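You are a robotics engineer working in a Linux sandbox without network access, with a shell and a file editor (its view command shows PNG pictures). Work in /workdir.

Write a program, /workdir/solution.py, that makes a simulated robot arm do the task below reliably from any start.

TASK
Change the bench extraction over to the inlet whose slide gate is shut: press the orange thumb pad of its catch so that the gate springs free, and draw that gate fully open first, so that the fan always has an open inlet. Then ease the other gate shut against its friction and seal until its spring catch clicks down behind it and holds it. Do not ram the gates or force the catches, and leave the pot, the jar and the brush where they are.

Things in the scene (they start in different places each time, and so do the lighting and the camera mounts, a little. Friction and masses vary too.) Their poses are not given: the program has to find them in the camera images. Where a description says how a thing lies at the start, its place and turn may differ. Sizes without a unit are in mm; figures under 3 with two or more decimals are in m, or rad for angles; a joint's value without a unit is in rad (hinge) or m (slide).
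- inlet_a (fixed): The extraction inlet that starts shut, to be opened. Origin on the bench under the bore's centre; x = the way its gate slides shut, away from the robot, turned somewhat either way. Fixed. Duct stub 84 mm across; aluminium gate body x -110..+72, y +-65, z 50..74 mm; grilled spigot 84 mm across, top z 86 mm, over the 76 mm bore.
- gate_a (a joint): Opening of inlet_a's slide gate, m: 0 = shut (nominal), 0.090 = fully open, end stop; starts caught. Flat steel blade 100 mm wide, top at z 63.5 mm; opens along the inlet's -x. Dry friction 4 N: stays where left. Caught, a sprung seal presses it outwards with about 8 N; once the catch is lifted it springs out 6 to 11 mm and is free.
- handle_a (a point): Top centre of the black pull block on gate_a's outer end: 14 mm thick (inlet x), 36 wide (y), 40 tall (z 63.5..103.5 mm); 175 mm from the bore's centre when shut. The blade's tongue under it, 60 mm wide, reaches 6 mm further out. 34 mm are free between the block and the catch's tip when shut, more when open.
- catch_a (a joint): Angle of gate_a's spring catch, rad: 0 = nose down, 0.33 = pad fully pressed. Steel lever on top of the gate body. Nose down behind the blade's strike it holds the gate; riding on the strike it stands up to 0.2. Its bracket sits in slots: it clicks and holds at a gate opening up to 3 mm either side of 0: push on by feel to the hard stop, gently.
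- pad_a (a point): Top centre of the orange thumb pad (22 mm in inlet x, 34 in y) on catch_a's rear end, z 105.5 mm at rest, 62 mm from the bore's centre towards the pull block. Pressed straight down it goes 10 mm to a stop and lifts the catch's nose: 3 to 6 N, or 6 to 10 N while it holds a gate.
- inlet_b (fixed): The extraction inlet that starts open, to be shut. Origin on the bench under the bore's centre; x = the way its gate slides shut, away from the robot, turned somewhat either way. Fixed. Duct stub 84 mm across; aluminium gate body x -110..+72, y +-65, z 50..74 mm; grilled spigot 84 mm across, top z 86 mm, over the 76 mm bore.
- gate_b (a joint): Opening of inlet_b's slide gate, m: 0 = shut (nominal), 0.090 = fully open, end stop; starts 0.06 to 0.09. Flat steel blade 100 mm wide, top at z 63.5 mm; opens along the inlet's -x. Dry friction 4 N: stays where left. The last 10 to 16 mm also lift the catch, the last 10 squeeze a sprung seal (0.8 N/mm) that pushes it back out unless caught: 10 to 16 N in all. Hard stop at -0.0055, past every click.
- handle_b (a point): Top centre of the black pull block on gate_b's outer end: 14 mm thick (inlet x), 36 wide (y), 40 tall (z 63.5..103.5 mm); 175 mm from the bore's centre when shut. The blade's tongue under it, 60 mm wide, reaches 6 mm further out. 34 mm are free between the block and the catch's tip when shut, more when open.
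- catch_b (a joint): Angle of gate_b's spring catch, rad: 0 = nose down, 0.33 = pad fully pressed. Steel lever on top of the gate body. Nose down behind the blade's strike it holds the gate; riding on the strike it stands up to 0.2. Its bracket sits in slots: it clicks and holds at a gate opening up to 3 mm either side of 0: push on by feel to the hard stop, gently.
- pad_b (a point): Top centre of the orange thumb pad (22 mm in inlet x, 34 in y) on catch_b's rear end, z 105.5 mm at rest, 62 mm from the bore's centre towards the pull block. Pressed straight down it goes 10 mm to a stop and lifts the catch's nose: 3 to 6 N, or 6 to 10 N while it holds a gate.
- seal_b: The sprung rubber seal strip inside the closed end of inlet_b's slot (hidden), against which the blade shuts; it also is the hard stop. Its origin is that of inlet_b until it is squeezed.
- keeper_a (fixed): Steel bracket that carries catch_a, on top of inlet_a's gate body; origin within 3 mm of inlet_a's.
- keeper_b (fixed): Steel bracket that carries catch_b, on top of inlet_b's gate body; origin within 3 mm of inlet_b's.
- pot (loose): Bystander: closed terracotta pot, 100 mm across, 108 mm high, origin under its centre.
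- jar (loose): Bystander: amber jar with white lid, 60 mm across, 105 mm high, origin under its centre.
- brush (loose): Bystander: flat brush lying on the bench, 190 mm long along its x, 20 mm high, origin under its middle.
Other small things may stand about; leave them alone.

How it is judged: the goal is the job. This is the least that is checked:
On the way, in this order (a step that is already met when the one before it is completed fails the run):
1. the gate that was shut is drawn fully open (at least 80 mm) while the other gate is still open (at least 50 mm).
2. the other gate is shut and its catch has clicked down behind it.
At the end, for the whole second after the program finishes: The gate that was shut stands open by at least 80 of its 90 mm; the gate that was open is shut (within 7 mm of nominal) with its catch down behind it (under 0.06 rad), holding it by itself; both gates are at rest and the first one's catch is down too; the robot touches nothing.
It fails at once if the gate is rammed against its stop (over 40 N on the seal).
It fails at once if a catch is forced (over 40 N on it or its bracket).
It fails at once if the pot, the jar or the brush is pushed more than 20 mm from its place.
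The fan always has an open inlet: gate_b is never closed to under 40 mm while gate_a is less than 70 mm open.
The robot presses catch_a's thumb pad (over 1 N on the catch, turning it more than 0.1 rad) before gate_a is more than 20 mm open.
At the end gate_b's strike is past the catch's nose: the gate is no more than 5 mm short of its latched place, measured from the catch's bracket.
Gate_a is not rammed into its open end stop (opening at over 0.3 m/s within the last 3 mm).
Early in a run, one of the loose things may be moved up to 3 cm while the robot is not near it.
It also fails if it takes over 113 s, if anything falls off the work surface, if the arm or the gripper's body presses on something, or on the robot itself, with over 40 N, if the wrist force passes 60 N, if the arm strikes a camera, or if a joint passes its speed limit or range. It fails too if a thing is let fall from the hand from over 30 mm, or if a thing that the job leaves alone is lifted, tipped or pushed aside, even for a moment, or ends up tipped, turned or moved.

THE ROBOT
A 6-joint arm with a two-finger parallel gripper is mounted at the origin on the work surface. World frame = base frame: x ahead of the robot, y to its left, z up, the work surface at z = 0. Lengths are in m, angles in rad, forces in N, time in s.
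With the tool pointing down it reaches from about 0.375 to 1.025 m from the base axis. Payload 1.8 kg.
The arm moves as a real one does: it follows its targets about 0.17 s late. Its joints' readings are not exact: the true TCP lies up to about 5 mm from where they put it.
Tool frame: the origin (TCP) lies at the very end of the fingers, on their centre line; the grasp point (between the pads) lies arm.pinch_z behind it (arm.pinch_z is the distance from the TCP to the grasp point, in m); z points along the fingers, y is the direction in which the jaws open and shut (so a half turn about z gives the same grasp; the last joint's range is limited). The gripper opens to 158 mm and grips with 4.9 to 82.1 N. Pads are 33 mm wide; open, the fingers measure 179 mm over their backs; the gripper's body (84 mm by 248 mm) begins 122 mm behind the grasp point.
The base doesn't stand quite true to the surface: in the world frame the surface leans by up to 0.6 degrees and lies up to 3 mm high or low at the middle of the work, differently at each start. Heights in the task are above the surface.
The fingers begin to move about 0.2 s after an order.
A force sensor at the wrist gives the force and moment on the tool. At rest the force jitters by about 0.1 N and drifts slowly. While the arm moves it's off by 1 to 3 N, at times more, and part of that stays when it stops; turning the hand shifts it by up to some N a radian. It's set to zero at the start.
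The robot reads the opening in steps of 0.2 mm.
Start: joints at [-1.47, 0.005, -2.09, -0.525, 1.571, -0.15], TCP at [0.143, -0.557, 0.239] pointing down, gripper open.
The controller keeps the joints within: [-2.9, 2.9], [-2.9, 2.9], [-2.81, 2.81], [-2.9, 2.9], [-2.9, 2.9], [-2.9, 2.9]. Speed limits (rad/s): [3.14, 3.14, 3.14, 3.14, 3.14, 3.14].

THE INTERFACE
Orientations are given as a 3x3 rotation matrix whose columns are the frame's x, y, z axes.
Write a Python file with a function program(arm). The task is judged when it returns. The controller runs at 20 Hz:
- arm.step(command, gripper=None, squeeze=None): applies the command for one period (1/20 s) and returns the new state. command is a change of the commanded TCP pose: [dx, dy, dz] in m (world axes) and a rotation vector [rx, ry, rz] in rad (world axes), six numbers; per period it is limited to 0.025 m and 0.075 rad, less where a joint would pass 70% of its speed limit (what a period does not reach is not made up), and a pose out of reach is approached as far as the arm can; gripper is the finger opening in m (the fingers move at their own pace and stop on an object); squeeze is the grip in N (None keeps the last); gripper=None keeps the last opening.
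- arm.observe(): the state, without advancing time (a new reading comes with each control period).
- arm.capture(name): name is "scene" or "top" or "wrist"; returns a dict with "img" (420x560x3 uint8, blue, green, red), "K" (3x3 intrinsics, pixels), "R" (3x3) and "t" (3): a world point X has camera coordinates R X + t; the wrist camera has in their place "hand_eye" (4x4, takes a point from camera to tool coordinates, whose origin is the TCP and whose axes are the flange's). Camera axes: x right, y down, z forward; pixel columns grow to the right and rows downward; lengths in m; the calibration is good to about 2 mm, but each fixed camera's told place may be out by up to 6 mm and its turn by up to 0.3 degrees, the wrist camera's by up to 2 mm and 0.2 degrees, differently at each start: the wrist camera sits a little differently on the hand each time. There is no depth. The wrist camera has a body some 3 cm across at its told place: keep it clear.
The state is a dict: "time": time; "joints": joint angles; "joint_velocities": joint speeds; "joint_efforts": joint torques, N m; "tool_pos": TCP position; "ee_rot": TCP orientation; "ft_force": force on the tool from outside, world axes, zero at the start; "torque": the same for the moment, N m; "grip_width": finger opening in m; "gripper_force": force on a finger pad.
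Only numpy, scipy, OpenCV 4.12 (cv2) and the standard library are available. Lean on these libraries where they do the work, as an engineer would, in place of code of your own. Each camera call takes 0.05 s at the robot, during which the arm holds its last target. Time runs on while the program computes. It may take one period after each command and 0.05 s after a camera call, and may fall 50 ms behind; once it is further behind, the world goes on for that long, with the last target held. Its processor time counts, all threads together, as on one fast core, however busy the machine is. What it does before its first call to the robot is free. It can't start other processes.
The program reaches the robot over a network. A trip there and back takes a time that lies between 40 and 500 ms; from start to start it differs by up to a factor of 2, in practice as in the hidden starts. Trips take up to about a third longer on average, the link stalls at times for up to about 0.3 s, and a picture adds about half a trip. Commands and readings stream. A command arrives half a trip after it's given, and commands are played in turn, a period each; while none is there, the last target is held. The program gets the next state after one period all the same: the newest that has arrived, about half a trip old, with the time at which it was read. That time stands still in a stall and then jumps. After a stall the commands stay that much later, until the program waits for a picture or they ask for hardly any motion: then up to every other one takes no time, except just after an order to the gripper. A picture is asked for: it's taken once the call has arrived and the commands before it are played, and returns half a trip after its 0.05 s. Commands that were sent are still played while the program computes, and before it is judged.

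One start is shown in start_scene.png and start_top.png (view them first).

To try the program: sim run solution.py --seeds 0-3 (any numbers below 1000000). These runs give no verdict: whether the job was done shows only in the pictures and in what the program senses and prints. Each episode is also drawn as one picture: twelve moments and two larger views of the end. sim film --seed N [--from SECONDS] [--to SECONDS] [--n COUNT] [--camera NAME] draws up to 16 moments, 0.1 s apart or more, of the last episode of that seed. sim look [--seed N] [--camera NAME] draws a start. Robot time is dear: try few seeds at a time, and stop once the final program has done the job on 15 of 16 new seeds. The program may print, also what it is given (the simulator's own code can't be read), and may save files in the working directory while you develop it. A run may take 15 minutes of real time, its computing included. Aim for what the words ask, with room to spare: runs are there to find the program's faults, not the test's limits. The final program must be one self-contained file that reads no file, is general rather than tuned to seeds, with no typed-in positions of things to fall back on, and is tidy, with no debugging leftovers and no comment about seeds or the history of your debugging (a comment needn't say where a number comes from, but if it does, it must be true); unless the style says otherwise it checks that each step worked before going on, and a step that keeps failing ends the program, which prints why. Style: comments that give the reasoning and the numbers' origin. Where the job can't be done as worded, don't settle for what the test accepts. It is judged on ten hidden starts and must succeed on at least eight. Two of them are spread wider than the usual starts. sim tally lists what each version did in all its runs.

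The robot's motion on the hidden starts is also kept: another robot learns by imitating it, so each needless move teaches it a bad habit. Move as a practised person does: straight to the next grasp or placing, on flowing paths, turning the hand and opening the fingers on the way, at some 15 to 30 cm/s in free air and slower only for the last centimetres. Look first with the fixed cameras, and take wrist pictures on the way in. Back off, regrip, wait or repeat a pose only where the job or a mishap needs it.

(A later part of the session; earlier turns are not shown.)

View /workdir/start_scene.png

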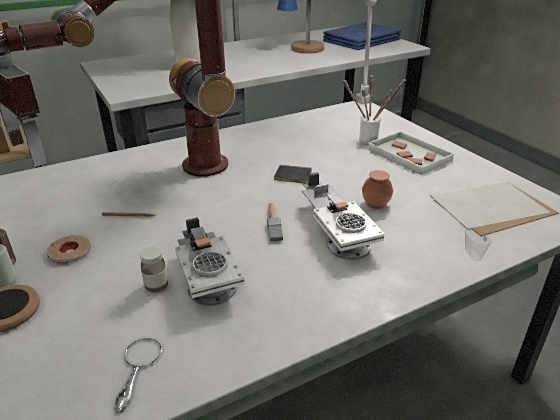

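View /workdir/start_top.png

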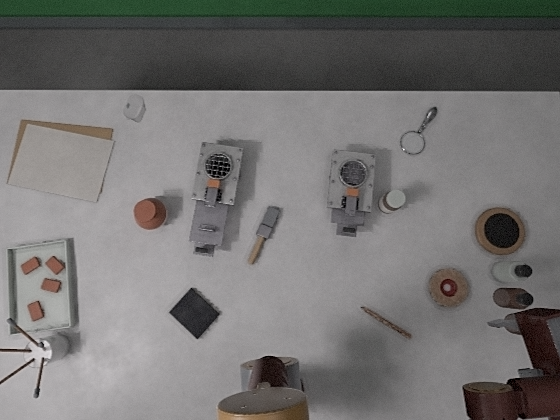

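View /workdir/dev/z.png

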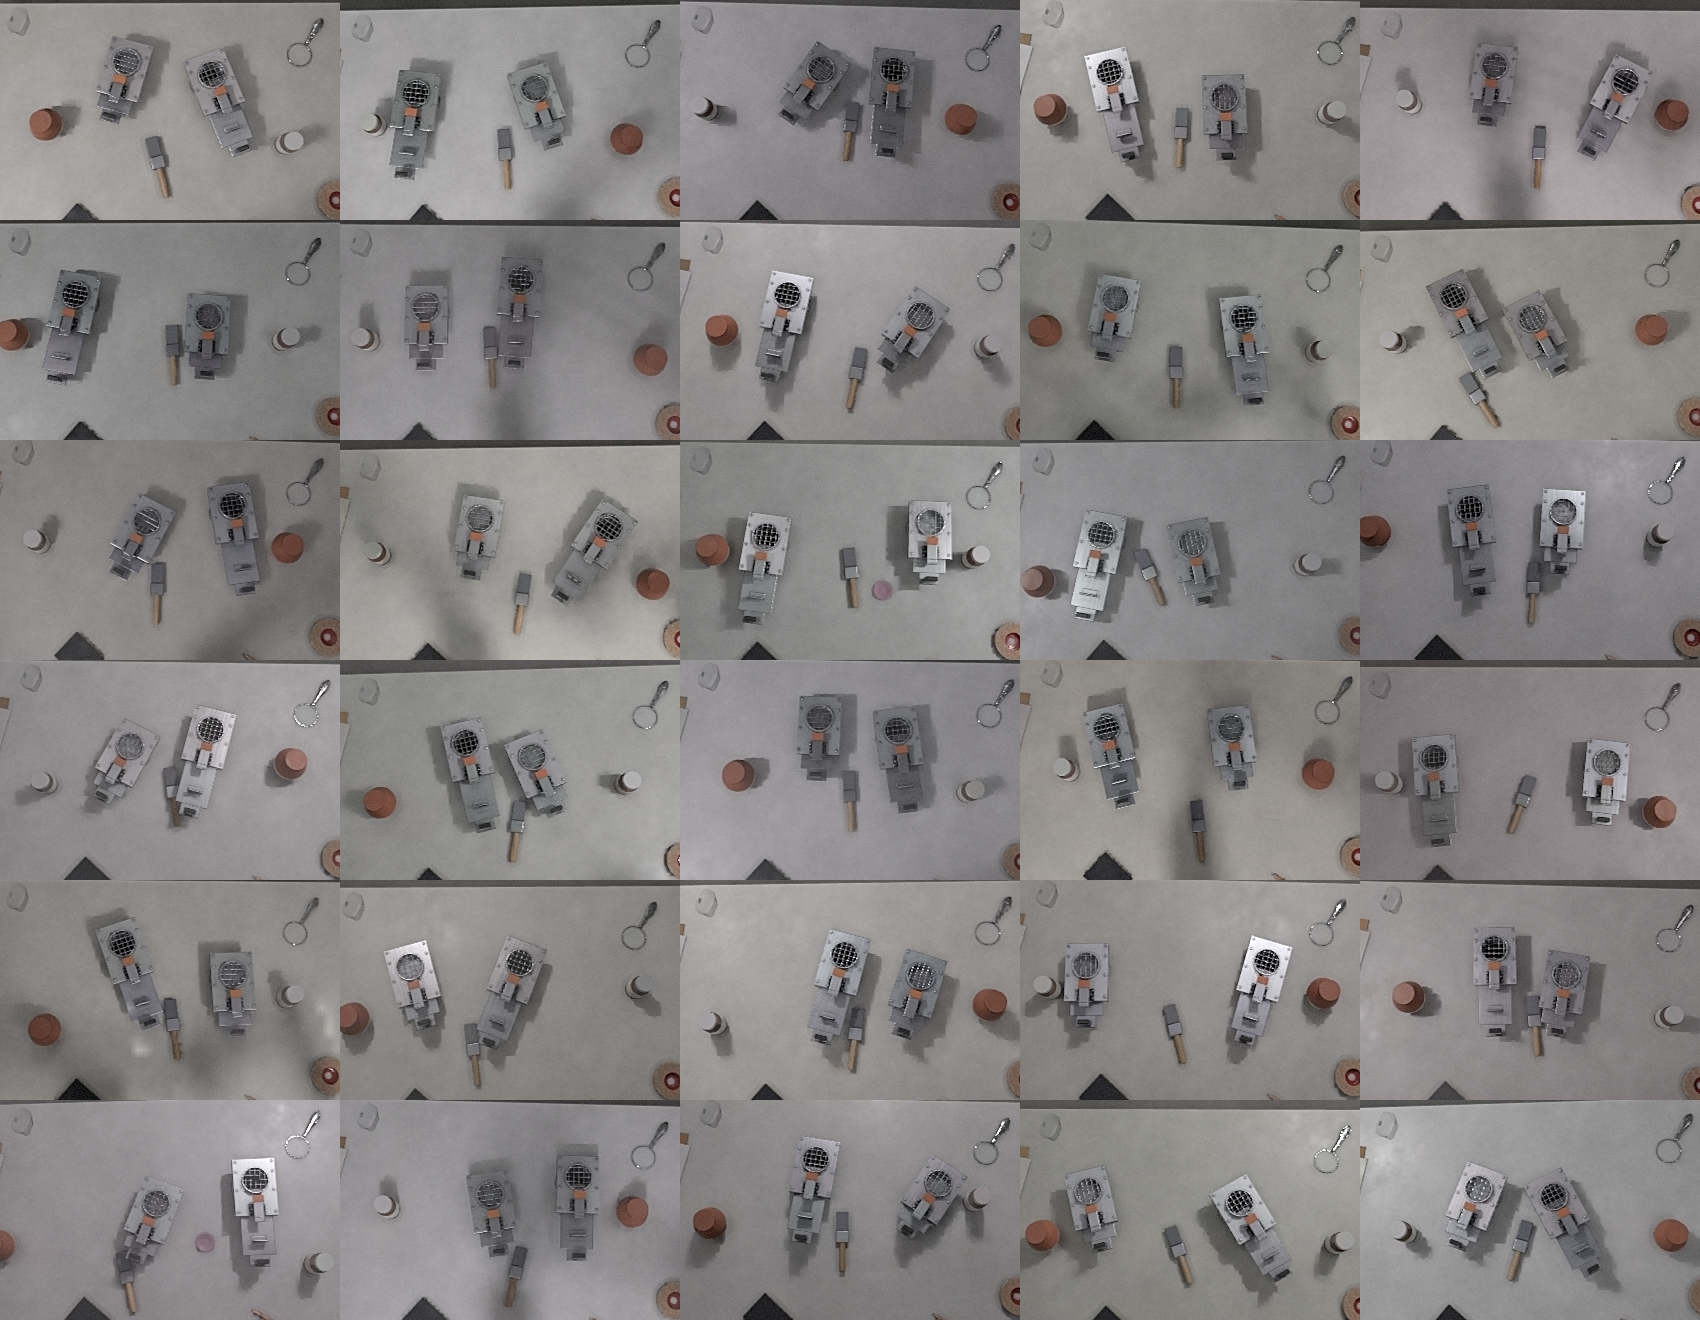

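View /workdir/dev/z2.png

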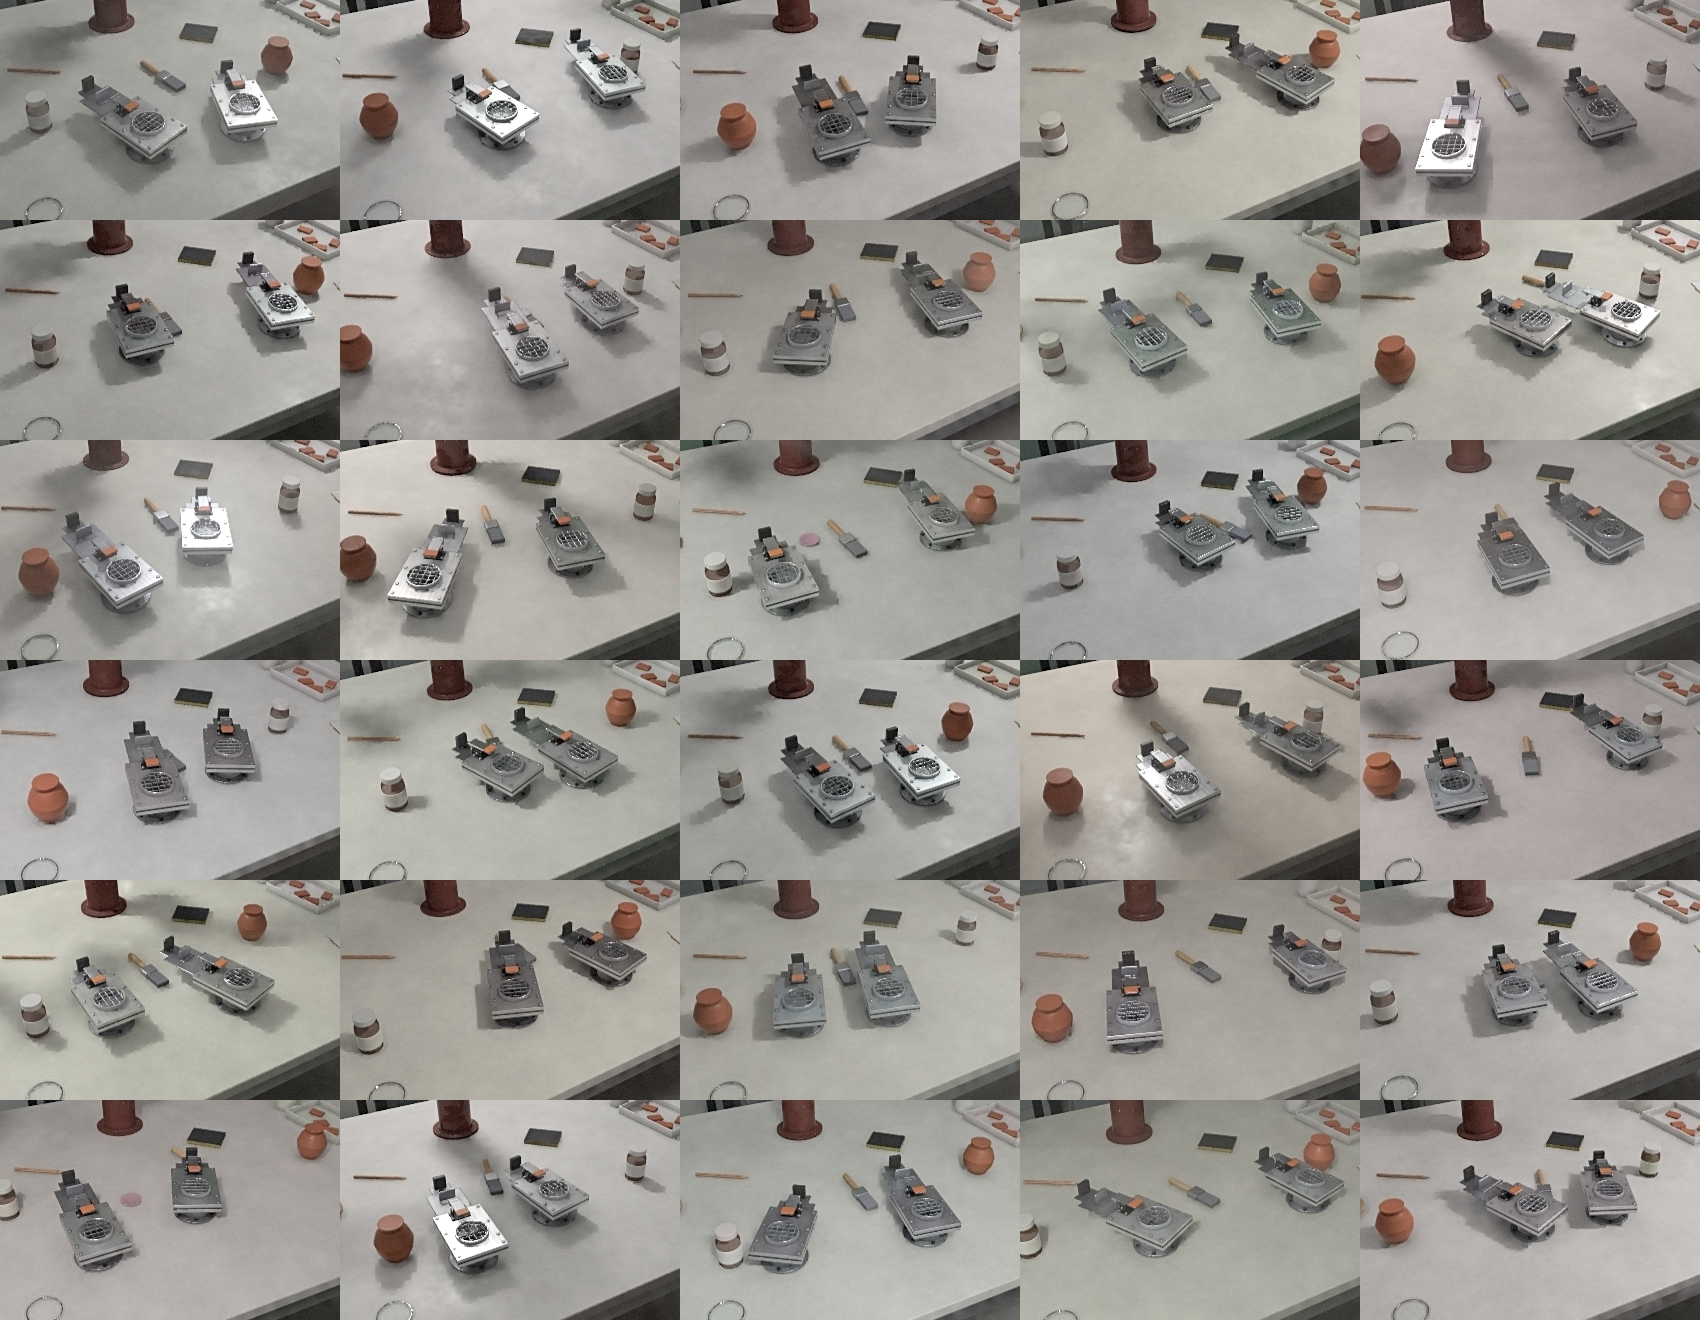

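```bash
cd /workdir; cat > dev/t1.py <<'E'
import cv2, numpy as np, pickle
c=pickle.load(open('dev/g0.pkl','rb'))['top']
K,R,t=c['K'],c['R'],c['t']
for i in range(0,40,3):
    im=cv2.imread(f'dev/top/{i}.png')
    f=cv2.GaussianBlur(im,(0,0),0.7).astype(np.float32)
    b,g,r=cv2.split(f)
    ch=(r-b)/(r+g+b+30)
    m=((ch>0.12)&(r-g>0.4*(r-b))).astype(np.uint8)
    n,l,st,ce=cv2.connectedComponentsWithStats(m)
    print(i)
    for k in range(1,n):
        if 30<st[k,4]<250:
            u,v=ce[k].round().astype(int)
            print('  ',ce[k].round(1),st[k,4],f[v,u].round(),ch[v,u].round(2))
E
python3 dev/t1.py | head -90
```

```text
0
   [229.5 168.5] 81 [ 82. 110. 167.] 0.22
   [329.9 180.1] 75 [ 77. 103. 157.] 0.22
   [481.4 233.9] 145 [ 73.  85. 102.] 0.1
   [ 47.6 270.9] 160 [ 81.  96. 142.] 0.17
   [ 22.4 271.2] 139 [ 83.  98. 143.] 0.17
   [447.1 290. ] 230 [118. 120. 136.] 0.04
   [ 43.7 291.5] 146 [ 87. 100. 144.] 0.16
   [ 28.5 316.5] 109 [100. 111. 151.] 0.13
   [542.6 373.6] 34 [30. 32. 48.] 0.13
   [294.4 417.2] 51 [46. 66. 85.] 0.17
3
   [202.  178.7] 51 [ 95. 116. 167.] 0.18
   [315.4 205.5] 76 [ 73.  96. 149.] 0.22
   [489.4 233. ] 198 [48. 57. 69.] 0.1
   [ 38.9 259. ] 150 [ 67.  81. 122.] 0.18
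   [ 63. 259.] 128 [ 80.  93. 133.] 0.16
   [ 59.2 278.7] 143 [ 78.  92. 133.] 0.17
   [452.8 287.6] 224 [111. 113. 136.] 0.06
   [ 44.3 303.5] 167 [ 72.  86. 125.] 0.17
6
   [ 76.6 133.7] 86 [61. 78. 94.] 0.13
   [288.9 167.6] 49 [ 62.  77. 113.] 0.18
   [193.5 195.6] 61 [ 75.  95. 140.] 0.19
   [ 25.6 270.5] 166 [ 58.  70. 113.] 0.2
   [ 50.2 270.3] 176 [ 61.  75. 120.] 0.21
   [ 46.3 290.5] 179 [ 56.  69. 112.] 0.21
   [445.5 294.2] 187 [134. 133. 149.] 0.03
   [ 30.9 316.5] 201 [ 61.  74. 118.] 0.2
   [543.4 329.6] 33 [29. 30. 46.] 0.13
   [247.6 404. ] 89 [19. 20. 33.] 0.14
   [463. 415.] 110 [53. 55. 82.] 0.13
9
   [ 88.3 141.9] 171 [ 90. 113. 138.] 0.13
   [211.2 181.9] 80 [ 80. 107. 165.] 0.22
   [291.1 204.1] 81 [ 76. 102. 159.] 0.23
   [499.  228.5] 123 [32. 32. 33.] 0.01
   [ 56.  276.2] 164 [ 82.  97. 143.] 0.17
   [ 31.2 277.1] 155 [ 83.  98. 145.] 0.17
   [447.3 286.7] 225 [122. 125. 142.] 0.05
   [510.6 294.7] 171 [41. 49. 67.] 0.14
   [ 52.2 296.3] 151 [ 82.  97. 142.] 0.17
   [ 37.6 322.5] 158 [ 91. 104. 147.] 0.15
   [273.2 371.3] 115 [23. 25. 40.] 0.14
   [276.3 386.5] 69 [20. 22. 34.] 0.13
   [301.  415.4] 231 [47. 71. 91.] 0.18
12
   [ 84.3 132.4] 198 [ 69.  86. 108.] 0.13
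   [362.1 190.2] 52 [ 88. 111. 162.] 0.19
   [190.7 205.5] 52 [ 80. 101. 148.] 0.19
   [477.  239.5] 224 [109. 127. 156.] 0.11
   [486.9 238.1] 74 [35. 35. 35.] 0.0
   [ 23.8 268.3] 161 [ 55.  67. 102.] 0.19
   [ 48.8 268.1] 173 [ 56.  69. 106.] 0.19
   [ 44.6 288.5] 164 [ 54.  65. 101.] 0.19
   [444.7 289.2] 154 [ 97.  97. 133.] 0.1
   [506.  295.7] 43 [45. 52. 71.] 0.13
   [ 28.9 314.3] 184 [ 56.  68. 105.] 0.19
   [259.9 391.6] 38 [22. 25. 38.] 0.14
   [301.7 415.1] 191 [ 87. 115. 142.] 0.15
15
   [316.2 176. ] 33 [ 92. 105. 151.] 0.16
   [398.9 190.2] 116 [112. 120. 156.] 0.11
   [229.7 190.8] 49 [ 85.  98. 145.] 0.17
   [ 60.  262.4] 138 [ 68.  78. 118.] 0.17
   [ 35.9 262.5] 131 [ 59.  68. 104.] 0.17
   [ 56.1 282.3] 144 [ 65.  74. 113.] 0.17
   [450.6 287. ] 154 [119. 119. 142.] 0.06
   [ 40.9 307.6] 162 [ 64.  74. 113.] 0.17
   [553.7 367.6] 80 [22. 23. 37.] 0.13
   [486.  388.9] 83 [ 78.  95. 116.] 0.12
18
   [101.8 126.1] 80 [ 72.  90. 111.] 0.13
   [199.4 174.3] 63 [ 71.  94. 146.] 0.22
   [324.3 175.9] 58 [ 64.  83. 129.] 0.21
   [486.9 232.4] 249 [13. 18. 25.] 0.14
   [515.2 248. ] 44 [45. 56. 71.] 0.13
   [ 38.1 256.8] 152 [ 59.  71. 114.] 0.2
   [ 62.  256.8] 152 [ 65.  78. 123.] 0.2
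   [ 58.1 276.4] 166 [ 62.  74. 120.] 0.2
   [449.6 286.3] 234 [131. 134. 162.] 0.07
   [512.6 298.4] 99 [50. 57. 75.] 0.12
   [ 43.  301.4] 184 [ 65.  78. 125.] 0.2
   [545. 315.] 60 [23. 25. 40.] 0.14
   [551.1 417. ] 84 [48. 51. 77.] 0.14
21
   [282.8 188.2] 49 [ 79.  97. 141.] 0.18
   [495.7 244.6] 65 [31. 30. 31.] 0.0
   [ 17.  279.6] 154 [ 62.  72. 109.] 0.17
   [ 42.6 278.3] 135 [ 63.  72. 108.] 0.16
```

```bash
cd /workdir; cat > dev/vis0.py <<'E'
import cv2, numpy as np
from scipy.ndimage import map_coordinates
def rz(a):
    c,s=np.cos(a),np.sin(a); return np.array([[c,-s,0],[s,c,0],[0,0,1.]])
def proj(cam,X):
    p=(X@cam['R'].T+cam['t'])@cam['K'].T; return p[...,:2]/p[...,2:]
def back(cam,uv,z):
    d=cam['R'].T@np.linalg.solve(cam['K'],[*uv,1]); o=-cam['R'].T@cam['t']
    return o+d*(z-o[2])/d[2]
def sample(im,uv):
    return map_coordinates(im,[uv[...,1],uv[...,0]],order=1,mode='nearest')
def find(cam):
    f=cv2.GaussianBlur(cam['img'].astype(np.float32),(0,0),0.7)
    b,g,r=cv2.split(f)
    ch=(r-b)/(r+g+b+30); ch-=np.median(ch)
    n,l,st,ce=cv2.connectedComponentsWithStats(((ch>0.09)&(r-g>0.4*(r-b))).astype(np.uint8))
    L=np.log(f.mean(2)+10)
    out=[]
    for k in range(1,n):
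        if not 30<st[k,4]<130: continue
        p=back(cam,ce[k],.1055)
        if not(0.45<p[0]<1 and abs(p[1])<0.45): continue
        best=(-9,)
        gs=np.arange(-.006,.096,.002)
        for yaw in np.radians(np.arange(-55,55,1.)):
            o=p-rz(yaw)@[-.062,0,.1055]
            def S(P): return sample(L,proj(cam,P@rz(yaw).T+o))
            inn=np.array([[-.175+dx,dy,.1035] for dx in(-.003,.003) for dy in(-.012,0,.012)])
            ou=np.array([[-.175+dx,dy,.1035] for dx in(-.015,.015) for dy in(-.012,0,.012)]+[[-.175,.028,.1035],[-.175,-.028,.1035]])
            sh=np.c_[-gs,0*gs,0*gs][:,None]
            sc=np.sort(S(ou+sh),1)[:,:4].mean(1)-S(inn+sh).mean(1)
            i=sc.argmax()
            if sc[i]>best[0]: best=(sc[i],o,yaw,gs[i])
        out.append(best)
    return sorted(out,key=lambda b:-b[0])
if __name__=='__main__':
    import pickle
    c=pickle.load(open('dev/g0.pkl','rb'))['top']
    for i in range(40):
        c['img']=cv2.imread(f'dev/top/{i}.png')
        print(i,[(round(float(b[0]),2),b[1][:2].round(3).tolist(),round(np.degrees(b[2])),round(b[3]*1e3)) for b in find(c)])
E
python3 dev/vis0.py
```

```text
0 [(0.63, [0.683, -0.138], 19, 72), (0.47, [0.727, 0.126], -14, 2)]
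1 [(0.54, [0.64, -0.085], 16, 0), (0.47, [0.632, 0.278], -7, 70)]
2 [(0.67, [0.696, -0.145], -7, 80), (0.65, [0.702, 0.078], -35, 0), (0.01, [0.5, 0.048], 49, 86)]
3 [(0.76, [0.61, -0.112], 1, 6), (0.61, [0.698, 0.239], 14, 94)]
4 [(0.57, [0.655, -0.3], -30, 68), (0.51, [0.716, 0.098], -9, 0)]
5 [(0.63, [0.612, -0.126], -5, 0), (0.62, [0.69, 0.28], -11, 86)]
6 [(0.52, [0.728, -0.044], -6, 82), (0.4, [0.648, 0.249], 0, 0)]
7 [(0.56, [0.687, 0.183], -12, 80), (0.54, [0.613, -0.222], -36, 8)]
8 [(0.74, [0.604, -0.173], 4, 70), (0.66, [0.675, 0.22], -10, 4)]
9 [(0.64, [0.61, -0.014], 26, 0), (0.63, [0.682, 0.224], 26, 80)]
10 [(0.54, [0.709, -0.204], 6, 90), (0.37, [0.662, 0.062], -28, -2)]
11 [(0.61, [0.675, 0.084], -9, 0), (0.54, [0.639, -0.311], -36, 84)]
12 [(0.77, [0.617, 0.248], -9, 74), (0.67, [0.654, -0.258], -5, 2)]
13 [(0.61, [0.623, 0.263], -10, 70), (0.56, [0.595, -0.013], 11, 2)]
14 [(0.74, [0.706, 0.175], 7, 84), (0.57, [0.691, -0.113], -6, 10)]
15 [(0.5, [0.698, -0.137], -18, 36), (0.3, [0.652, 0.111], -29, 4)]
16 [(0.69, [0.661, 0.129], 13, 88), (0.53, [0.613, -0.075], 21, 0)]
17 [(0.39, [0.69, -0.157], 5, 60), (0.29, [0.736, 0.086], -1, 0)]
18 [(0.58, [0.711, 0.246], 13, 60), (0.47, [0.7, -0.137], 5, 0)]
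19 [(0.72, [0.591, -0.244], -9, 0), (0.5, [0.617, 0.283], 4, 78)]
20 [(0.59, [0.721, 0.136], 18, 86), (0.31, [0.617, -0.199], 1, 0)]
21 [(0.49, [0.66, -0.041], -22, 90), (0.25, [0.65, 0.298], 16, 10)]
22 [(0.7, [0.683, 0.007], -16, 92), (0.56, [0.611, -0.224], -21, 8)]
23 [(0.56, [0.658, 0.31], 1, 10), (0.55, [0.653, -0.245], -19, 76)]
24 [(0.65, [0.618, -0.119], -11, 4), (0.61, [0.707, 0.099], 0, 84)]
25 [(0.54, [0.662, -0.271], 0, 80), (0.16, [0.594, 0.032], -24, 90)]
26 [(0.45, [0.673, -0.219], -3, 68), (0.43, [0.621, 0.052], 8, 0)]
27 [(0.64, [0.737, 0.095], -10, 80), (0.45, [0.649, -0.282], -37, 8)]
28 [(0.75, [0.594, -0.158], 27, 72), (0.55, [0.64, 0.303], 14, 6)]
29 [(0.82, [0.64, 0.151], -20, 4), (0.79, [0.616, -0.078], 26, 74)]
30 [(0.54, [0.636, 0.117], 18, 2), (0.53, [0.647, -0.278], -36, 36)]
31 [(0.7, [0.686, 0.106], -32, 64), (0.56, [0.632, -0.179], -23, 0)]
32 [(0.66, [0.737, -0.019], 5, 4), (0.63, [0.7, 0.158], 12, 84)]
33 [(0.52, [0.739, -0.161], 2, 2), (0.48, [0.722, 0.074], -12, 84)]
34 [(0.46, [0.615, -0.124], 24, 88), (0.42, [0.645, 0.176], 2, 4)]
35 [(0.28, [0.687, 0.041], -19, 68), (0.28, [0.593, -0.158], 23, 2)]
36 [(0.38, [0.674, -0.205], -10, 76), (0.31, [0.624, 0.128], -5, 6)]
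37 [(0.55, [0.626, -0.323], -13, 2), (0.54, [0.652, 0.138], -7, 66)]
38 [(0.5, [0.635, 0.177], 22, 6), (0.49, [0.666, -0.196], -20, 82)]
39 [(0.75, [0.651, 0.259], 1, 78), (0.51, [0.636, -0.278], -27, 8)]
```

```bash
cd /workdir; (sed '/^if __name__/,$d' dev/vis0.py; cat <<'E'
import pickle
from scipy.spatial.transform import Rotation as Rot
def program(arm):
    np.set_printoptions(precision=4, suppress=True, linewidth=200)
    log=[];pics=[]
    s=arm.observe()
    top=arm.capture('top')
    a,b=sorted(find(top)[:2],key=lambda b:b[3])
    C={'p':s['tool_pos'].copy(),'R':s['ee_rot'].copy()}
    def step(p,R,**k):
        s=arm.step(np.r_[p-C['p'],Rot.from_matrix(R@C['R'].T).as_rotvec()],**k)
        C['p'],C['R']=p.copy(),R
        log.append((p.copy(),R,s)); return s
    def go(p,R,T,**k):
        p0,R0=C['p'],C['R']; rv=Rot.from_matrix(R@R0.T).as_rotvec(); n=int(T*20)
        for i in range(1,n+1):
            u=i/n;u=u**3*(10-15*u+6*u*u)
            step(p0+(p-p0)*u,Rot.from_rotvec(rv*u).as_matrix()@R0,**k)
    def hold(n):
        for i in range(n): step(C['p'],C['R'])
    def pic(name='wrist'):
        c=arm.capture(name); c['s']=arm.observe(); c['n']=len(log); pics.append(c)
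    def W(i,x,y,z): return i[1]+rz(i[2])@[x,y,z]
    def O(i): return rz(i[2])@np.array([[0,-1,0],[-1,0,0],[0,0,-1.]])
    go(W(a,-.06,0,.165),O(a),4,gripper=0.0,squeeze=40)
    pic(); hold(20); pic(); pic('scene')
    go(W(a,-.057,0,.122),O(a),1); hold(15); pic()
    f0=arm.observe()['ft_force']
    for i in range(150):
        s=step(C['p']-[0,0,.0004],C['R'])
        if (s['ft_force']-f0)[2]>17: break
    hold(15); pic(); pic('scene')
    go(W(a,-.12,0,.165),O(a),1.5); hold(10); pic()
    go(W(b,-.2,0,.165),O(b),2.5); pic(); hold(20); pic()
    pickle.dump((top,a,b,log,pics),open('/workdir/dev/e0.pkl','wb'))
E
) > dev/exp0.py; sim run dev/exp0.py --seeds 0; python3 - <<'E'
import pickle,numpy as np,cv2
from scipy.spatial.transform import Rotation as Rot
np.set_printoptions(precision=1, suppress=True, linewidth=200)
top,a,b,log,pics=pickle.load(open('/workdir/dev/e0.pkl','rb'))
print(a,b)
for i,(p,R,s) in enumerate(log):
    if i%3==0: print(i,round(s['time'],2),p*1e3,(s['tool_pos']-p)*1e3,Rot.from_matrix(s['ee_rot']@R.T).as_rotvec()*1e3,s['ft_force'],round(s['grip_width']*1e3,1))
for i,c in enumerate(pics):
    print(i,c['n'],c['s']['time'],c['s']['tool_pos']*1e3); cv2.imwrite(f'/workdir/dev/p{i}.png',c['img'])
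cv2.imwrite('/workdir/dev/z.png',np.vstack([np.hstack([c['img'] for c in pics[i*3:i*3+3]]) for i in range(3)]))
E
```

View /workdir/dev/z.png

```text
seed 0: ran (25.52 s)
  peaks (forces smoothed over 0.04 s; joint_speed as a share of its limit): {'wrist_N': 46.92, 'joint_speed': 0.35}
seed 0 drawn, picture: /workdir/pics/film_3_0.png
1 run
(np.float32(0.47978926), array([ 0.7,  0.1, -0. ]), np.float64(-0.22689280275926285), np.float64(0.0)) (np.float32(0.6309185), array([ 0.7, -0.1, -0. ]), np.float64(0.3490658503988659), np.float64(0.06799999999999999))
0 0.42 [ 142.1 -550.2  231.9] [-0.1  0.2 -0.2] [ 0.6  0.1 -0. ] [-0.5 -0.  -0.5] 157.9
3 0.55 [ 142.7 -549.4  231.8] [-0.7 -0.7  0. ] [0.1 0.1 0.5] [-0.3 -0.3 -0.3] 157.9
6 0.7 [ 145.2 -546.2  231.5] [-3.1 -3.8  0.2] [0.5 0.1 2.7] [-0.5 -0.1 -0.4] 157.9
9 0.88 [ 150.5 -539.4  230.8] [ -8.5 -10.7   0.9] [0.7 0.1 7.6] [-0.3  0.1 -0.5] 157.9
12 1.01 [ 159.5 -527.8  229.7] [-17.5 -22.1   2.1] [ 1.   0.  15.7] [-0.   0.2 -0.9] 147.7
15 1.2 [ 172.6 -511.1  228. ] [-29.7 -39.7   6.7] [-5.7 -0.3 22.9] [-0.2  0.6 -1.1] 93.3
18 1.34 [ 189.9 -489.   225.8] [-42.1 -61.2  13.3] [-16.3  -1.2  35.1] [-1.  -0.5  0. ] 50.9
21 1.45 [ 211.4 -461.4  223.1] [-58.  -81.4  14.5] [-14.   -1.1  50.7] [-0.6 -0.7 -0.7] 18.4
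24 1.57 [ 236.8 -428.8  219.9] [ -74.6 -103.    16.3] [-13.2  -1.   67. ] [-0.9  0.1 -0.5] 1.4
27 1.78 [ 265.9 -391.6  216.2] [ -83.  -114.3   17.6] [-13.4  -0.9  75.7] [-1.7  0.2 -0.7] 0.5
30 1.94 [ 297.9 -350.5  212.1] [ -94.1 -129.    19.3] [-13.6  -1.   86. ] [ 0.6 -0.3 -0.7] 0.5
33 2.07 [ 332.4 -306.5  207.7] [-108.8 -148.2   21.4] [-13.4  -1.1  99.5] [-0.2 -0.9 -0.9] 0.5
36 2.19 [ 368.4 -260.3  203.1] [-122.4 -166.    23.4] [-13.1  -1.4 112. ] [-0.8 -0.2 -0.6] 0.5
39 2.34 [ 405.3 -213.   198.5] [-129.4 -175.3   24.5] [-13.1  -1.6 118.4] [ 0.3  0.6 -0.6] 0.5
42 2.55 [ 442.2 -165.8  193.8] [-120.3 -164.    23.6] [-13.6  -1.6 110.3] [-0.  -0.2 -0.5] 0.5
45 2.64 [ 478.2 -119.6  189.2] [-134.8 -182.8   25.5] [-13.   -1.5 123.7] [ 0.3 -0.2 -0.6] 0.5
48 2.79 [512.6 -75.6 184.8] [-132.7 -180.9   27.7] [-16.4  -5.2 122.5] [ 1.1  0.6 -0.8] 0.5
51 3.0 [544.7 -34.5 180.7] [-117.5 -154.4   21.7] [-10.7   0.7 106.2] [ 0.  -1.4 -0.5] 0.5
54 3.15 [573.7   2.7 177. ] [-118.3 -155.8   22.4] [-12.3   0.8 106.3] [ 0.7 -0.7 -0.9] 0.5
57 3.24 [599.2  35.3 173.8] [-124.6 -163.9   23.5] [-11.3   0.7 111.4] [ 0.9 -1.4  0. ] 0.5
60 3.42 [620.7  62.9 171.1] [-105.7 -139.8   21.2] [-10.5   1.8  94.9] [ 0.2 -0.3  0.2] 0.5
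63 3.57 [638.   85.  168.9] [ -93.4 -123.7   19.5] [-10.2   2.9  84.1] [ 1.1 -1.4 -0.6] 0.5
66 3.74 [651.  101.7 167.2] [-73.7 -97.8  16.7] [-10.4   4.3  66.2] [ 0.9 -0.5 -0.7] 0.5
69 3.84 [660.  113.3 166.1] [-65.9 -87.7  15.7] [-10.5   4.2  59.3] [ 1.8  0.2 -0.2] 0.5
72 4.04 [665.4 120.1 165.4] [-41.5 -58.4  13.7] [-11.1  -0.9  39.2] [1.4 0.2 0.1] 0.5
75 4.14 [667.9 123.3 165.1] [-32.4 -47.5  13. ] [-11.3  -2.7  31.2] [ 1.5 -1.2 -0.7] 0.5
78 4.33 [668.5 124.1 165. ] [-17.3 -28.3   9.8] [-13.    1.9  16.9] [ 0.9 -0.1 -0.6] 0.5
81 5.03 [668.5 124.1 165. ] [ 0.5 -7.1  6.6] [-14.7   5.8  -0.4] [ 1.1 -0.5 -0.7] 0.5
84 5.25 [668.5 124.1 165. ] [ 0.6 -7.   6.6] [-14.8   5.9  -0.3] [ 1.  -0.8 -0.6] 0.5
87 5.4 [668.5 124.1 165. ] [ 0.6 -6.9  6.6] [-14.7   5.9  -0.2] [ 1.  -0.4 -0.7] 0.5
90 5.5 [668.5 124.1 165. ] [ 0.6 -6.9  6.6] [-14.8   5.9  -0.1] [ 1.  -0.6 -0.7] 0.5
93 5.71 [668.5 124.1 165. ] [ 0.6 -6.8  6.6] [-14.8   5.9  -0.1] [ 1.1 -0.6 -0.5] 0.5
96 5.83 [668.5 124.1 165. ] [ 0.6 -6.9  6.6] [-14.8   5.9  -0.1] [ 1.1 -0.6 -0.6] 0.5
99 5.99 [668.5 124.1 165. ] [ 0.6 -6.9  6.6] [-14.8   5.9  -0.1] [ 1.1 -0.4 -0.7] 0.5
102 7.3 [668.5 124.1 163.9] [ 0.5 -6.8  7.7] [-14.8   5.9  -0.1] [ 1.1 -0.5 -0.6] 0.5
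105 7.44 [668.9 124.  158. ] [ 0.1 -6.7 13.6] [-14.8   5.9  -0.1] [ 1.  -0.6 -0.6] 0.5
108 7.58 [669.7 123.8 147.5] [-0.6 -6.6 24.1] [-14.7   6.   -0.1] [ 1.1 -0.6 -0.5] 0.5
111 7.74 [670.5 123.6 135.6] [-1.3 -6.4 35.8] [-14.8   6.   -0.1] [ 1.1 -0.4 -0.2] 0.5
114 7.86 [671.1 123.5 126.5] [-2.5 -6.3 43. ] [-15.    9.2  -0.1] [ 1.4 -0.6 -0.1] 0.5
117 8.04 [671.4 123.4 122.4] [ 0.7 -6.1 42.3] [-14.7   2.7  -0.2] [ 1.5 -0.4  0.7] 0.5
120 8.19 [671.4 123.4 122. ] [-0.7 -6.1 29.6] [-14.8   6.9  -0.1] [ 1.  -0.  -0.4] 0.5
123 8.33 [671.4 123.4 122. ] [-0.4 -6.  18.7] [-14.7   7.2  -0. ] [ 1.4 -1.3  0. ] 0.5
126 8.5 [671.4 123.4 122. ] [-0.  -6.   9.8] [-14.8   7.4  -0.1] [ 1.4 -0.2 -0.8] 0.5
129 8.64 [671.4 123.4 122. ] [ 0.4 -6.1  7.3] [-14.8   6.3  -0.1] [ 1.1 -0.7 -0.7] 0.5
132 8.72 [671.4 123.4 122. ] [ 0.7 -6.   7.2] [-14.7   5.4  -0.1] [ 1.4 -0.4 -0.3] 0.5
135 9.49 [671.4 123.4 121.6] [ 0.5 -6.   7. ] [-14.7   5.8   1.1] [ 1.1 -0.5 -0.4] 0.5
138 9.61 [671.4 123.4 120.4] [ 0.5 -6.   8.2] [-14.8   5.9   1.1] [ 1.3 -0.6 -0.3] 0.5
141 9.8 [671.4 123.4 119.2] [ 0.5 -6.   9.4] [-14.8   5.9   1.1] [ 1.2 -0.5 -0.4] 0.5
144 9.96 [671.4 123.4 118. ] [ 0.5 -6.3 10.5] [-14.8   5.9   0.7] [ 0.8 -0.7 -0.3] 0.5
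147 10.12 [671.4 123.4 116.8] [ 0.6 -6.9 10.8] [-14.7   5.9  -0.1] [ 1.4 -0.4 -0.3] 0.5
150 10.27 [671.4 123.4 115.6] [ 0.7 -7.  10.9] [-14.8   5.9  -0.3] [ 1.1 -0.5 -0.5] 0.5
153 10.41 [671.4 123.4 114.4] [ 0.6 -7.  11. ] [-14.7   6.   -0.2] [ 1.  -0.4 -0.2] 0.5
156 10.57 [671.4 123.4 113.2] [ 0.7 -7.  10.9] [-14.7   5.9  -0.3] [ 1.2 -0.4 -0.2] 0.5
159 10.72 [671.4 123.4 112. ] [ 0.7 -7.  11. ] [-14.7   5.9  -0.2] [ 1.3 -0.5  0.1] 0.5
162 10.85 [671.4 123.4 110.8] [ 0.7 -7.  11.1] [-14.8   5.9  -0.3] [ 1.1 -0.5 -0.2] 0.5
165 10.99 [671.4 123.4 109.6] [ 0.7 -7.  11.2] [-14.7   5.9  -0.2] [ 1.2 -0.3 -0.4] 0.5
168 11.17 [671.4 123.4 108.4] [ 0.7 -7.  11. ] [-14.7   5.9  -0.3] [ 0.9 -0.4 -0.5] 0.5
171 11.3 [671.4 123.4 107.2] [ 0.6 -7.  11.1] [-14.7   6.   -0.3] [ 0.9 -0.6 -0.4] 0.5
174 11.42 [671.4 123.4 106. ] [ 0.7 -6.9 11.5] [-14.7   5.9  -0.2] [ 1.  -0.7 -0.6] 0.5
177 11.62 [671.4 123.4 104.8] [ 0.6 -7.  11.2] [-14.8   5.9  -0.2] [ 1.  -0.4 -0.4] 0.5
180 11.74 [671.4 123.4 103.6] [ 0.7 -7.  11.4] [-14.7   5.9  -0.3] [ 1.4 -0.7 -0.4] 0.5
183 11.9 [671.4 123.4 102.4] [ 0.7 -7.  11.3] [-14.7   5.9  -0.3] [ 1.6 -0.5 -0.5] 0.5
186 12.06 [671.4 123.4 101.2] [ 0.7 -7.  11.2] [-14.8   5.9  -0.3] [ 1.5 -0.3 -0.6] 0.5
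189 12.22 [671.4 123.4 100. ] [ 0.7 -7.  11.1] [-14.7   5.9  -0.3] [ 1.3 -0.3 -0.4] 0.5
192 12.38 [671.4 123.4  98.8] [ 0.6 -7.  11.1] [-14.8   5.9  -0.2] [ 1.1 -0.1 -0.4] 0.5
195 12.49 [671.4 123.4  97.6] [ 0.7 -7.  11.4] [-14.8   5.9  -0.3] [ 1.3 -0.  -0.2] 0.5
198 12.66 [671.4 123.4  96.4] [ 0.7 -7.  11.2] [-14.7   5.9  -0.2] [ 1.5 -0.3 -0.1] 0.5
201 12.82 [671.4 123.4  95.2] [ 0.7 -7.  11.1] [-14.7   5.9  -0.3] [ 1.5 -0.2 -0.3] 0.5
204 12.97 [671.4 123.4  94. ] [ 0.8 -7.  11.7] [-15.    5.2   0.1] [-1.3 -0.9  3.9] 0.5
207 13.12 [671.4 123.4  92.8] [ 1.2 -7.1 11.9] [-15.1   4.2  -0.1] [-0.7 -0.9  4.3] 0.5
210 13.26 [671.4 123.4  91.6] [ 1.6 -7.2 12.2] [-15.3   3.5  -0.2] [ 0.  -1.1  4.4] 0.5
213 13.42 [671.4 123.4  90.4] [ 2.  -7.3 12.3] [-15.4   2.7  -0.5] [ 1.5 -0.9  4.4] 0.5
216 13.57 [671.4 123.4  89.2] [ 2.3 -7.4 12.4] [-15.5   2.   -0.7] [ 3.4 -0.9  3.9] 0.5
219 13.71 [671.4 123.4  88. ] [ 2.6 -7.5 12.7] [-15.7   1.4  -1. ] [ 5.6 -1.3  3.9] 0.5
222 13.78 [671.4 123.4  86.8] [ 2.6 -7.5 13.4] [-15.6   1.3  -1. ] [ 6.4 -1.3  4.1] 0.5
225 13.95 [671.4 123.4  85.6] [ 1.7 -7.4 12.5] [-15.2   3.5  -1. ] [ 5.7 -0.9  4.7] 0.5
228 14.14 [671.4 123.4  84.4] [ 2.  -7.5 12.5] [-15.3   2.7  -1.1] [ 6.3 -1.2  5.2] 0.5
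231 14.3 [671.4 123.4  83.2] [ 2.2 -7.5 12.6] [-15.5   2.2  -1.1] [ 6.5 -1.4  5.6] 0.5
234 14.45 [671.4 123.4  82. ] [ 2.4 -7.6 12.8] [-15.5   1.8  -1.1] [ 6.6 -1.7  5.5] 0.5
237 14.6 [671.4 123.4  80.8] [ 2.6 -7.6 13. ] [-15.6   1.3  -1.1] [ 5.6 -1.8  7.9] 0.5
240 14.78 [671.4 123.4  79.6] [ 2.8 -7.5 13.9] [-15.7   0.2  -0.6] [-0.2 -2.5 15.3] 0.5
243 14.93 [671.4 123.4  79.2] [ 2.9 -7.5 14. ] [-15.8  -0.7   0.2] [-5.2 -3.  21.8] 0.5
246 15.04 [671.4 123.4  79.2] [ 3.  -7.4 13.8] [-15.8  -1.4   0.5] [-9.8 -3.2 27.3] 0.5
249 15.22 [671.4 123.4  79.2] [ 3.2 -7.4 13.5] [-16.   -2.4   1. ] [-16.2  -3.8  36.2] 0.5
252 15.37 [671.4 123.4  79.2] [ 3.3 -7.3 13.3] [-16.1  -3.1   1.2] [-20.3  -4.1  41.1] 0.5
255 15.47 [671.4 123.4  79.2] [ 3.8 -7.3 13.2] [-15.7  -4.1   0.9] [-16.5  -3.6  37.6] 0.5
258 16.82 [671.2 123.4  79.4] [ 4.  -7.3 13. ] [-15.8  -4.5   0.9] [-16.6  -3.6  37.9] 0.5
261 17.02 [669.2 123.9  82.2] [ 6.  -7.8 10.2] [-15.8  -4.5   1. ] [-16.6  -3.5  37.9] 0.5
264 17.17 [663.9 125.1  89.7] [11.3 -9.   2.8] [-15.8  -4.5   0.9] [-16.7  -3.7  38. ] 0.5
267 17.32 [655.3 127.1 101.6] [ 19.9 -11.   -9.2] [-15.8  -4.5   0.9] [-16.6  -3.7  37.9] 0.5
270 17.42 [644.5 129.6 116.8] [ 30.6 -13.5 -24.3] [-15.7  -4.9   0.8] [-14.8  -3.6  38. ] 0.5
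273 17.61 [633.1 132.2 132.7] [ 40.7 -16.5 -37.8] [-14.3  -8.4  -1.6] [13.5 -0.6  4.8] 0.5
276 17.77 [622.9 134.6 147. ] [ 41.9 -18.7 -46.6] [-14.1  -0.5  -2.3] [ 7.3 -1.   3.2] 0.5
279 17.89 [615.3 136.3 157.6] [ 35.7 -18.7 -51.8] [-13.8  14.8  -2.4] [ 1.5  0.4 -1.7] 0.5
282 18.05 [611.2 137.3 163.4] [ 29.1 -15.3 -38.7] [-13.5  11.4  -1.5] [ 1.2 -0.4  0.2] 0.5
285 18.23 [610.  137.6 165. ] [ 18.7 -11.  -19.3] [-13.1   6.4  -0. ] [ 0.6 -1.3 -0.5] 0.5
288 18.37 [610.  137.6 165. ] [10.5 -8.6 -6.8] [-13.1   5.1   0.4] [ 1.2 -0.6  0.7] 0.5
291 18.49 [610.  137.6 165. ] [ 5.3 -7.2  0.7] [-13.1   5.    0.5] [ 1.2 -0.3 -0. ] 0.5
294 18.62 [610.  137.6 165. ] [ 2.2 -6.8  4.7] [-13.8   5.4   0.3] [ 0.9 -0.  -0.2] 0.5
297 19.28 [610.  137.5 165. ] [ 0.6 -6.9  6.5] [-14.7   6.2  -0.3] [ 1.2 -0.4 -0.6] 0.5
300 19.52 [609.5 136.  165. ] [ 1.1 -5.3  6.5] [-14.7   6.   -2.8] [ 1.3 -0.4 -0.5] 0.5
303 19.63 [607.6 129.8 165. ] [3.  0.9 6.5] [-14.7   6.  -12.9] [ 1.5 -0.2 -0.7] 0.5
306 19.81 [603.6 117.  165. ] [ 7.  13.6  6.6] [-14.8   5.8 -33.6] [ 1.5 -0.3 -0.8] 0.5
309 19.96 [597.4  97.  165. ] [12.8 33.6  6.7] [-14.9   5.4 -65.5] [ 1.3 -0.4 -0.2] 0.5
312 20.09 [588.9  69.9 165. ] [19.5 60.5  6.3] [-14.7   6.3 -99.8] [ 1.8  0.4 -0.6] 0.5
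315 20.21 [578.7  36.9 165. ] [27.4 88.1  6. ] [ -15.3    7.7 -142.7] [ 1.   0.2 -0.1] 0.5
318 20.33 [567.   -0.4 165. ] [ 35.1 113.8   5.4] [ -16.    10.  -187.6] [ 1.5  0.1 -0.7] 0.5
321 20.54 [554.7 -39.9 165. ] [ 39.9 126.4   5.7] [ -16.1    8.4 -211.4] [ 1.5  0.8 -0.1] 0.5
324 20.66 [542.4 -79.5 165. ] [ 46.4 146.6   5.9] [ -16.1    7.5 -243.7] [ 1.6 -0.1 -1.1] 0.5
327 20.84 [ 530.8 -116.8  165. ] [ 46.  144.7   6.1] [ -16.     6.2 -240.8] [ 0.8  0.3 -0.2] 0.5
330 20.99 [ 520.5 -149.8  165. ] [ 45.  140.6   6.3] [ -15.8    5.  -234.5] [ 0.4 -0.7 -0.3] 0.5
333 21.17 [ 512.1 -176.8  165. ] [ 39.4 121.9   6.4] [ -15.8    3.7 -204.7] [ 1.4  0.  -0. ] 0.5
336 21.25 [ 505.8 -196.8  165. ] [ 38.9 120.1   6.5] [ -15.9    3.  -202.1] [1.6 0.2 0. ] 0.5
339 21.45 [ 501.9 -209.6  165. ] [27.5 83.4  6.6] [ -16.4    2.3 -143.5] [-0.4 -0.3 -0.3] 0.5
342 21.62 [ 499.9 -215.8  165. ] [18.3 54.1  6.6] [-16.9   2.2 -97.1] [-0.4  0.5 -0.5] 0.5
345 21.72 [ 499.5 -217.4  165. ] [13.1 38.   6.7] [-17.2   2.2 -71.4] [-0.5 -0.1 -0.4] 0.5
348 22.6 [ 499.4 -217.4  165. ] [ 0.4 -6.5  6.4] [-15.4  -2.5   0.2] [-0.6  0.7 -0.3] 0.5
351 22.74 [ 499.4 -217.4  165. ] [ 0.5 -6.7  6.5] [-15.4  -2.7   0.1] [-0.5  0.5 -0.4] 0.5
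354 22.85 [ 499.4 -217.4  165. ] [ 0.6 -6.8  6.5] [-15.5  -2.8  -0. ] [-0.4  0.7 -0.5] 0.5
357 23.02 [ 499.4 -217.4  165. ] [ 0.6 -6.8  6.6] [-15.5  -2.9  -0.1] [-0.5  0.6 -0.3] 0.5
360 23.19 [ 499.4 -217.4  165. ] [ 0.6 -6.8  6.6] [-15.5  -3.   -0.1] [-0.5  0.5 -0.3] 0.5
363 23.36 [ 499.4 -217.4  165. ] [ 0.6 -6.8  6.6] [-15.5  -3.   -0.1] [-0.4  0.5 -0.4] 0.5
366 23.49 [ 499.4 -217.4  165. ] [ 0.6 -6.8  6.6] [-15.5  -3.   -0.1] [-0.3  0.7 -0.4] 0.5
0 80 4.9917 [669.  116.9 171.6]
1 100 6.5583 [669.1 117.2 171.6]
2 100 7.125 [669.1 117.2 171.6]
3 135 9.4333 [671.9 117.4 128.6]
4 257 16.175 [675.2 116.1  92.4]
5 257 16.7583 [675.2 116.1  92.4]
6 297 19.2833 [610.6 130.7 171.5]
7 347 22.5 [ 499.7 -223.7  171.4]
8 367 24.0583 [ 500.1 -224.2  171.6]
```

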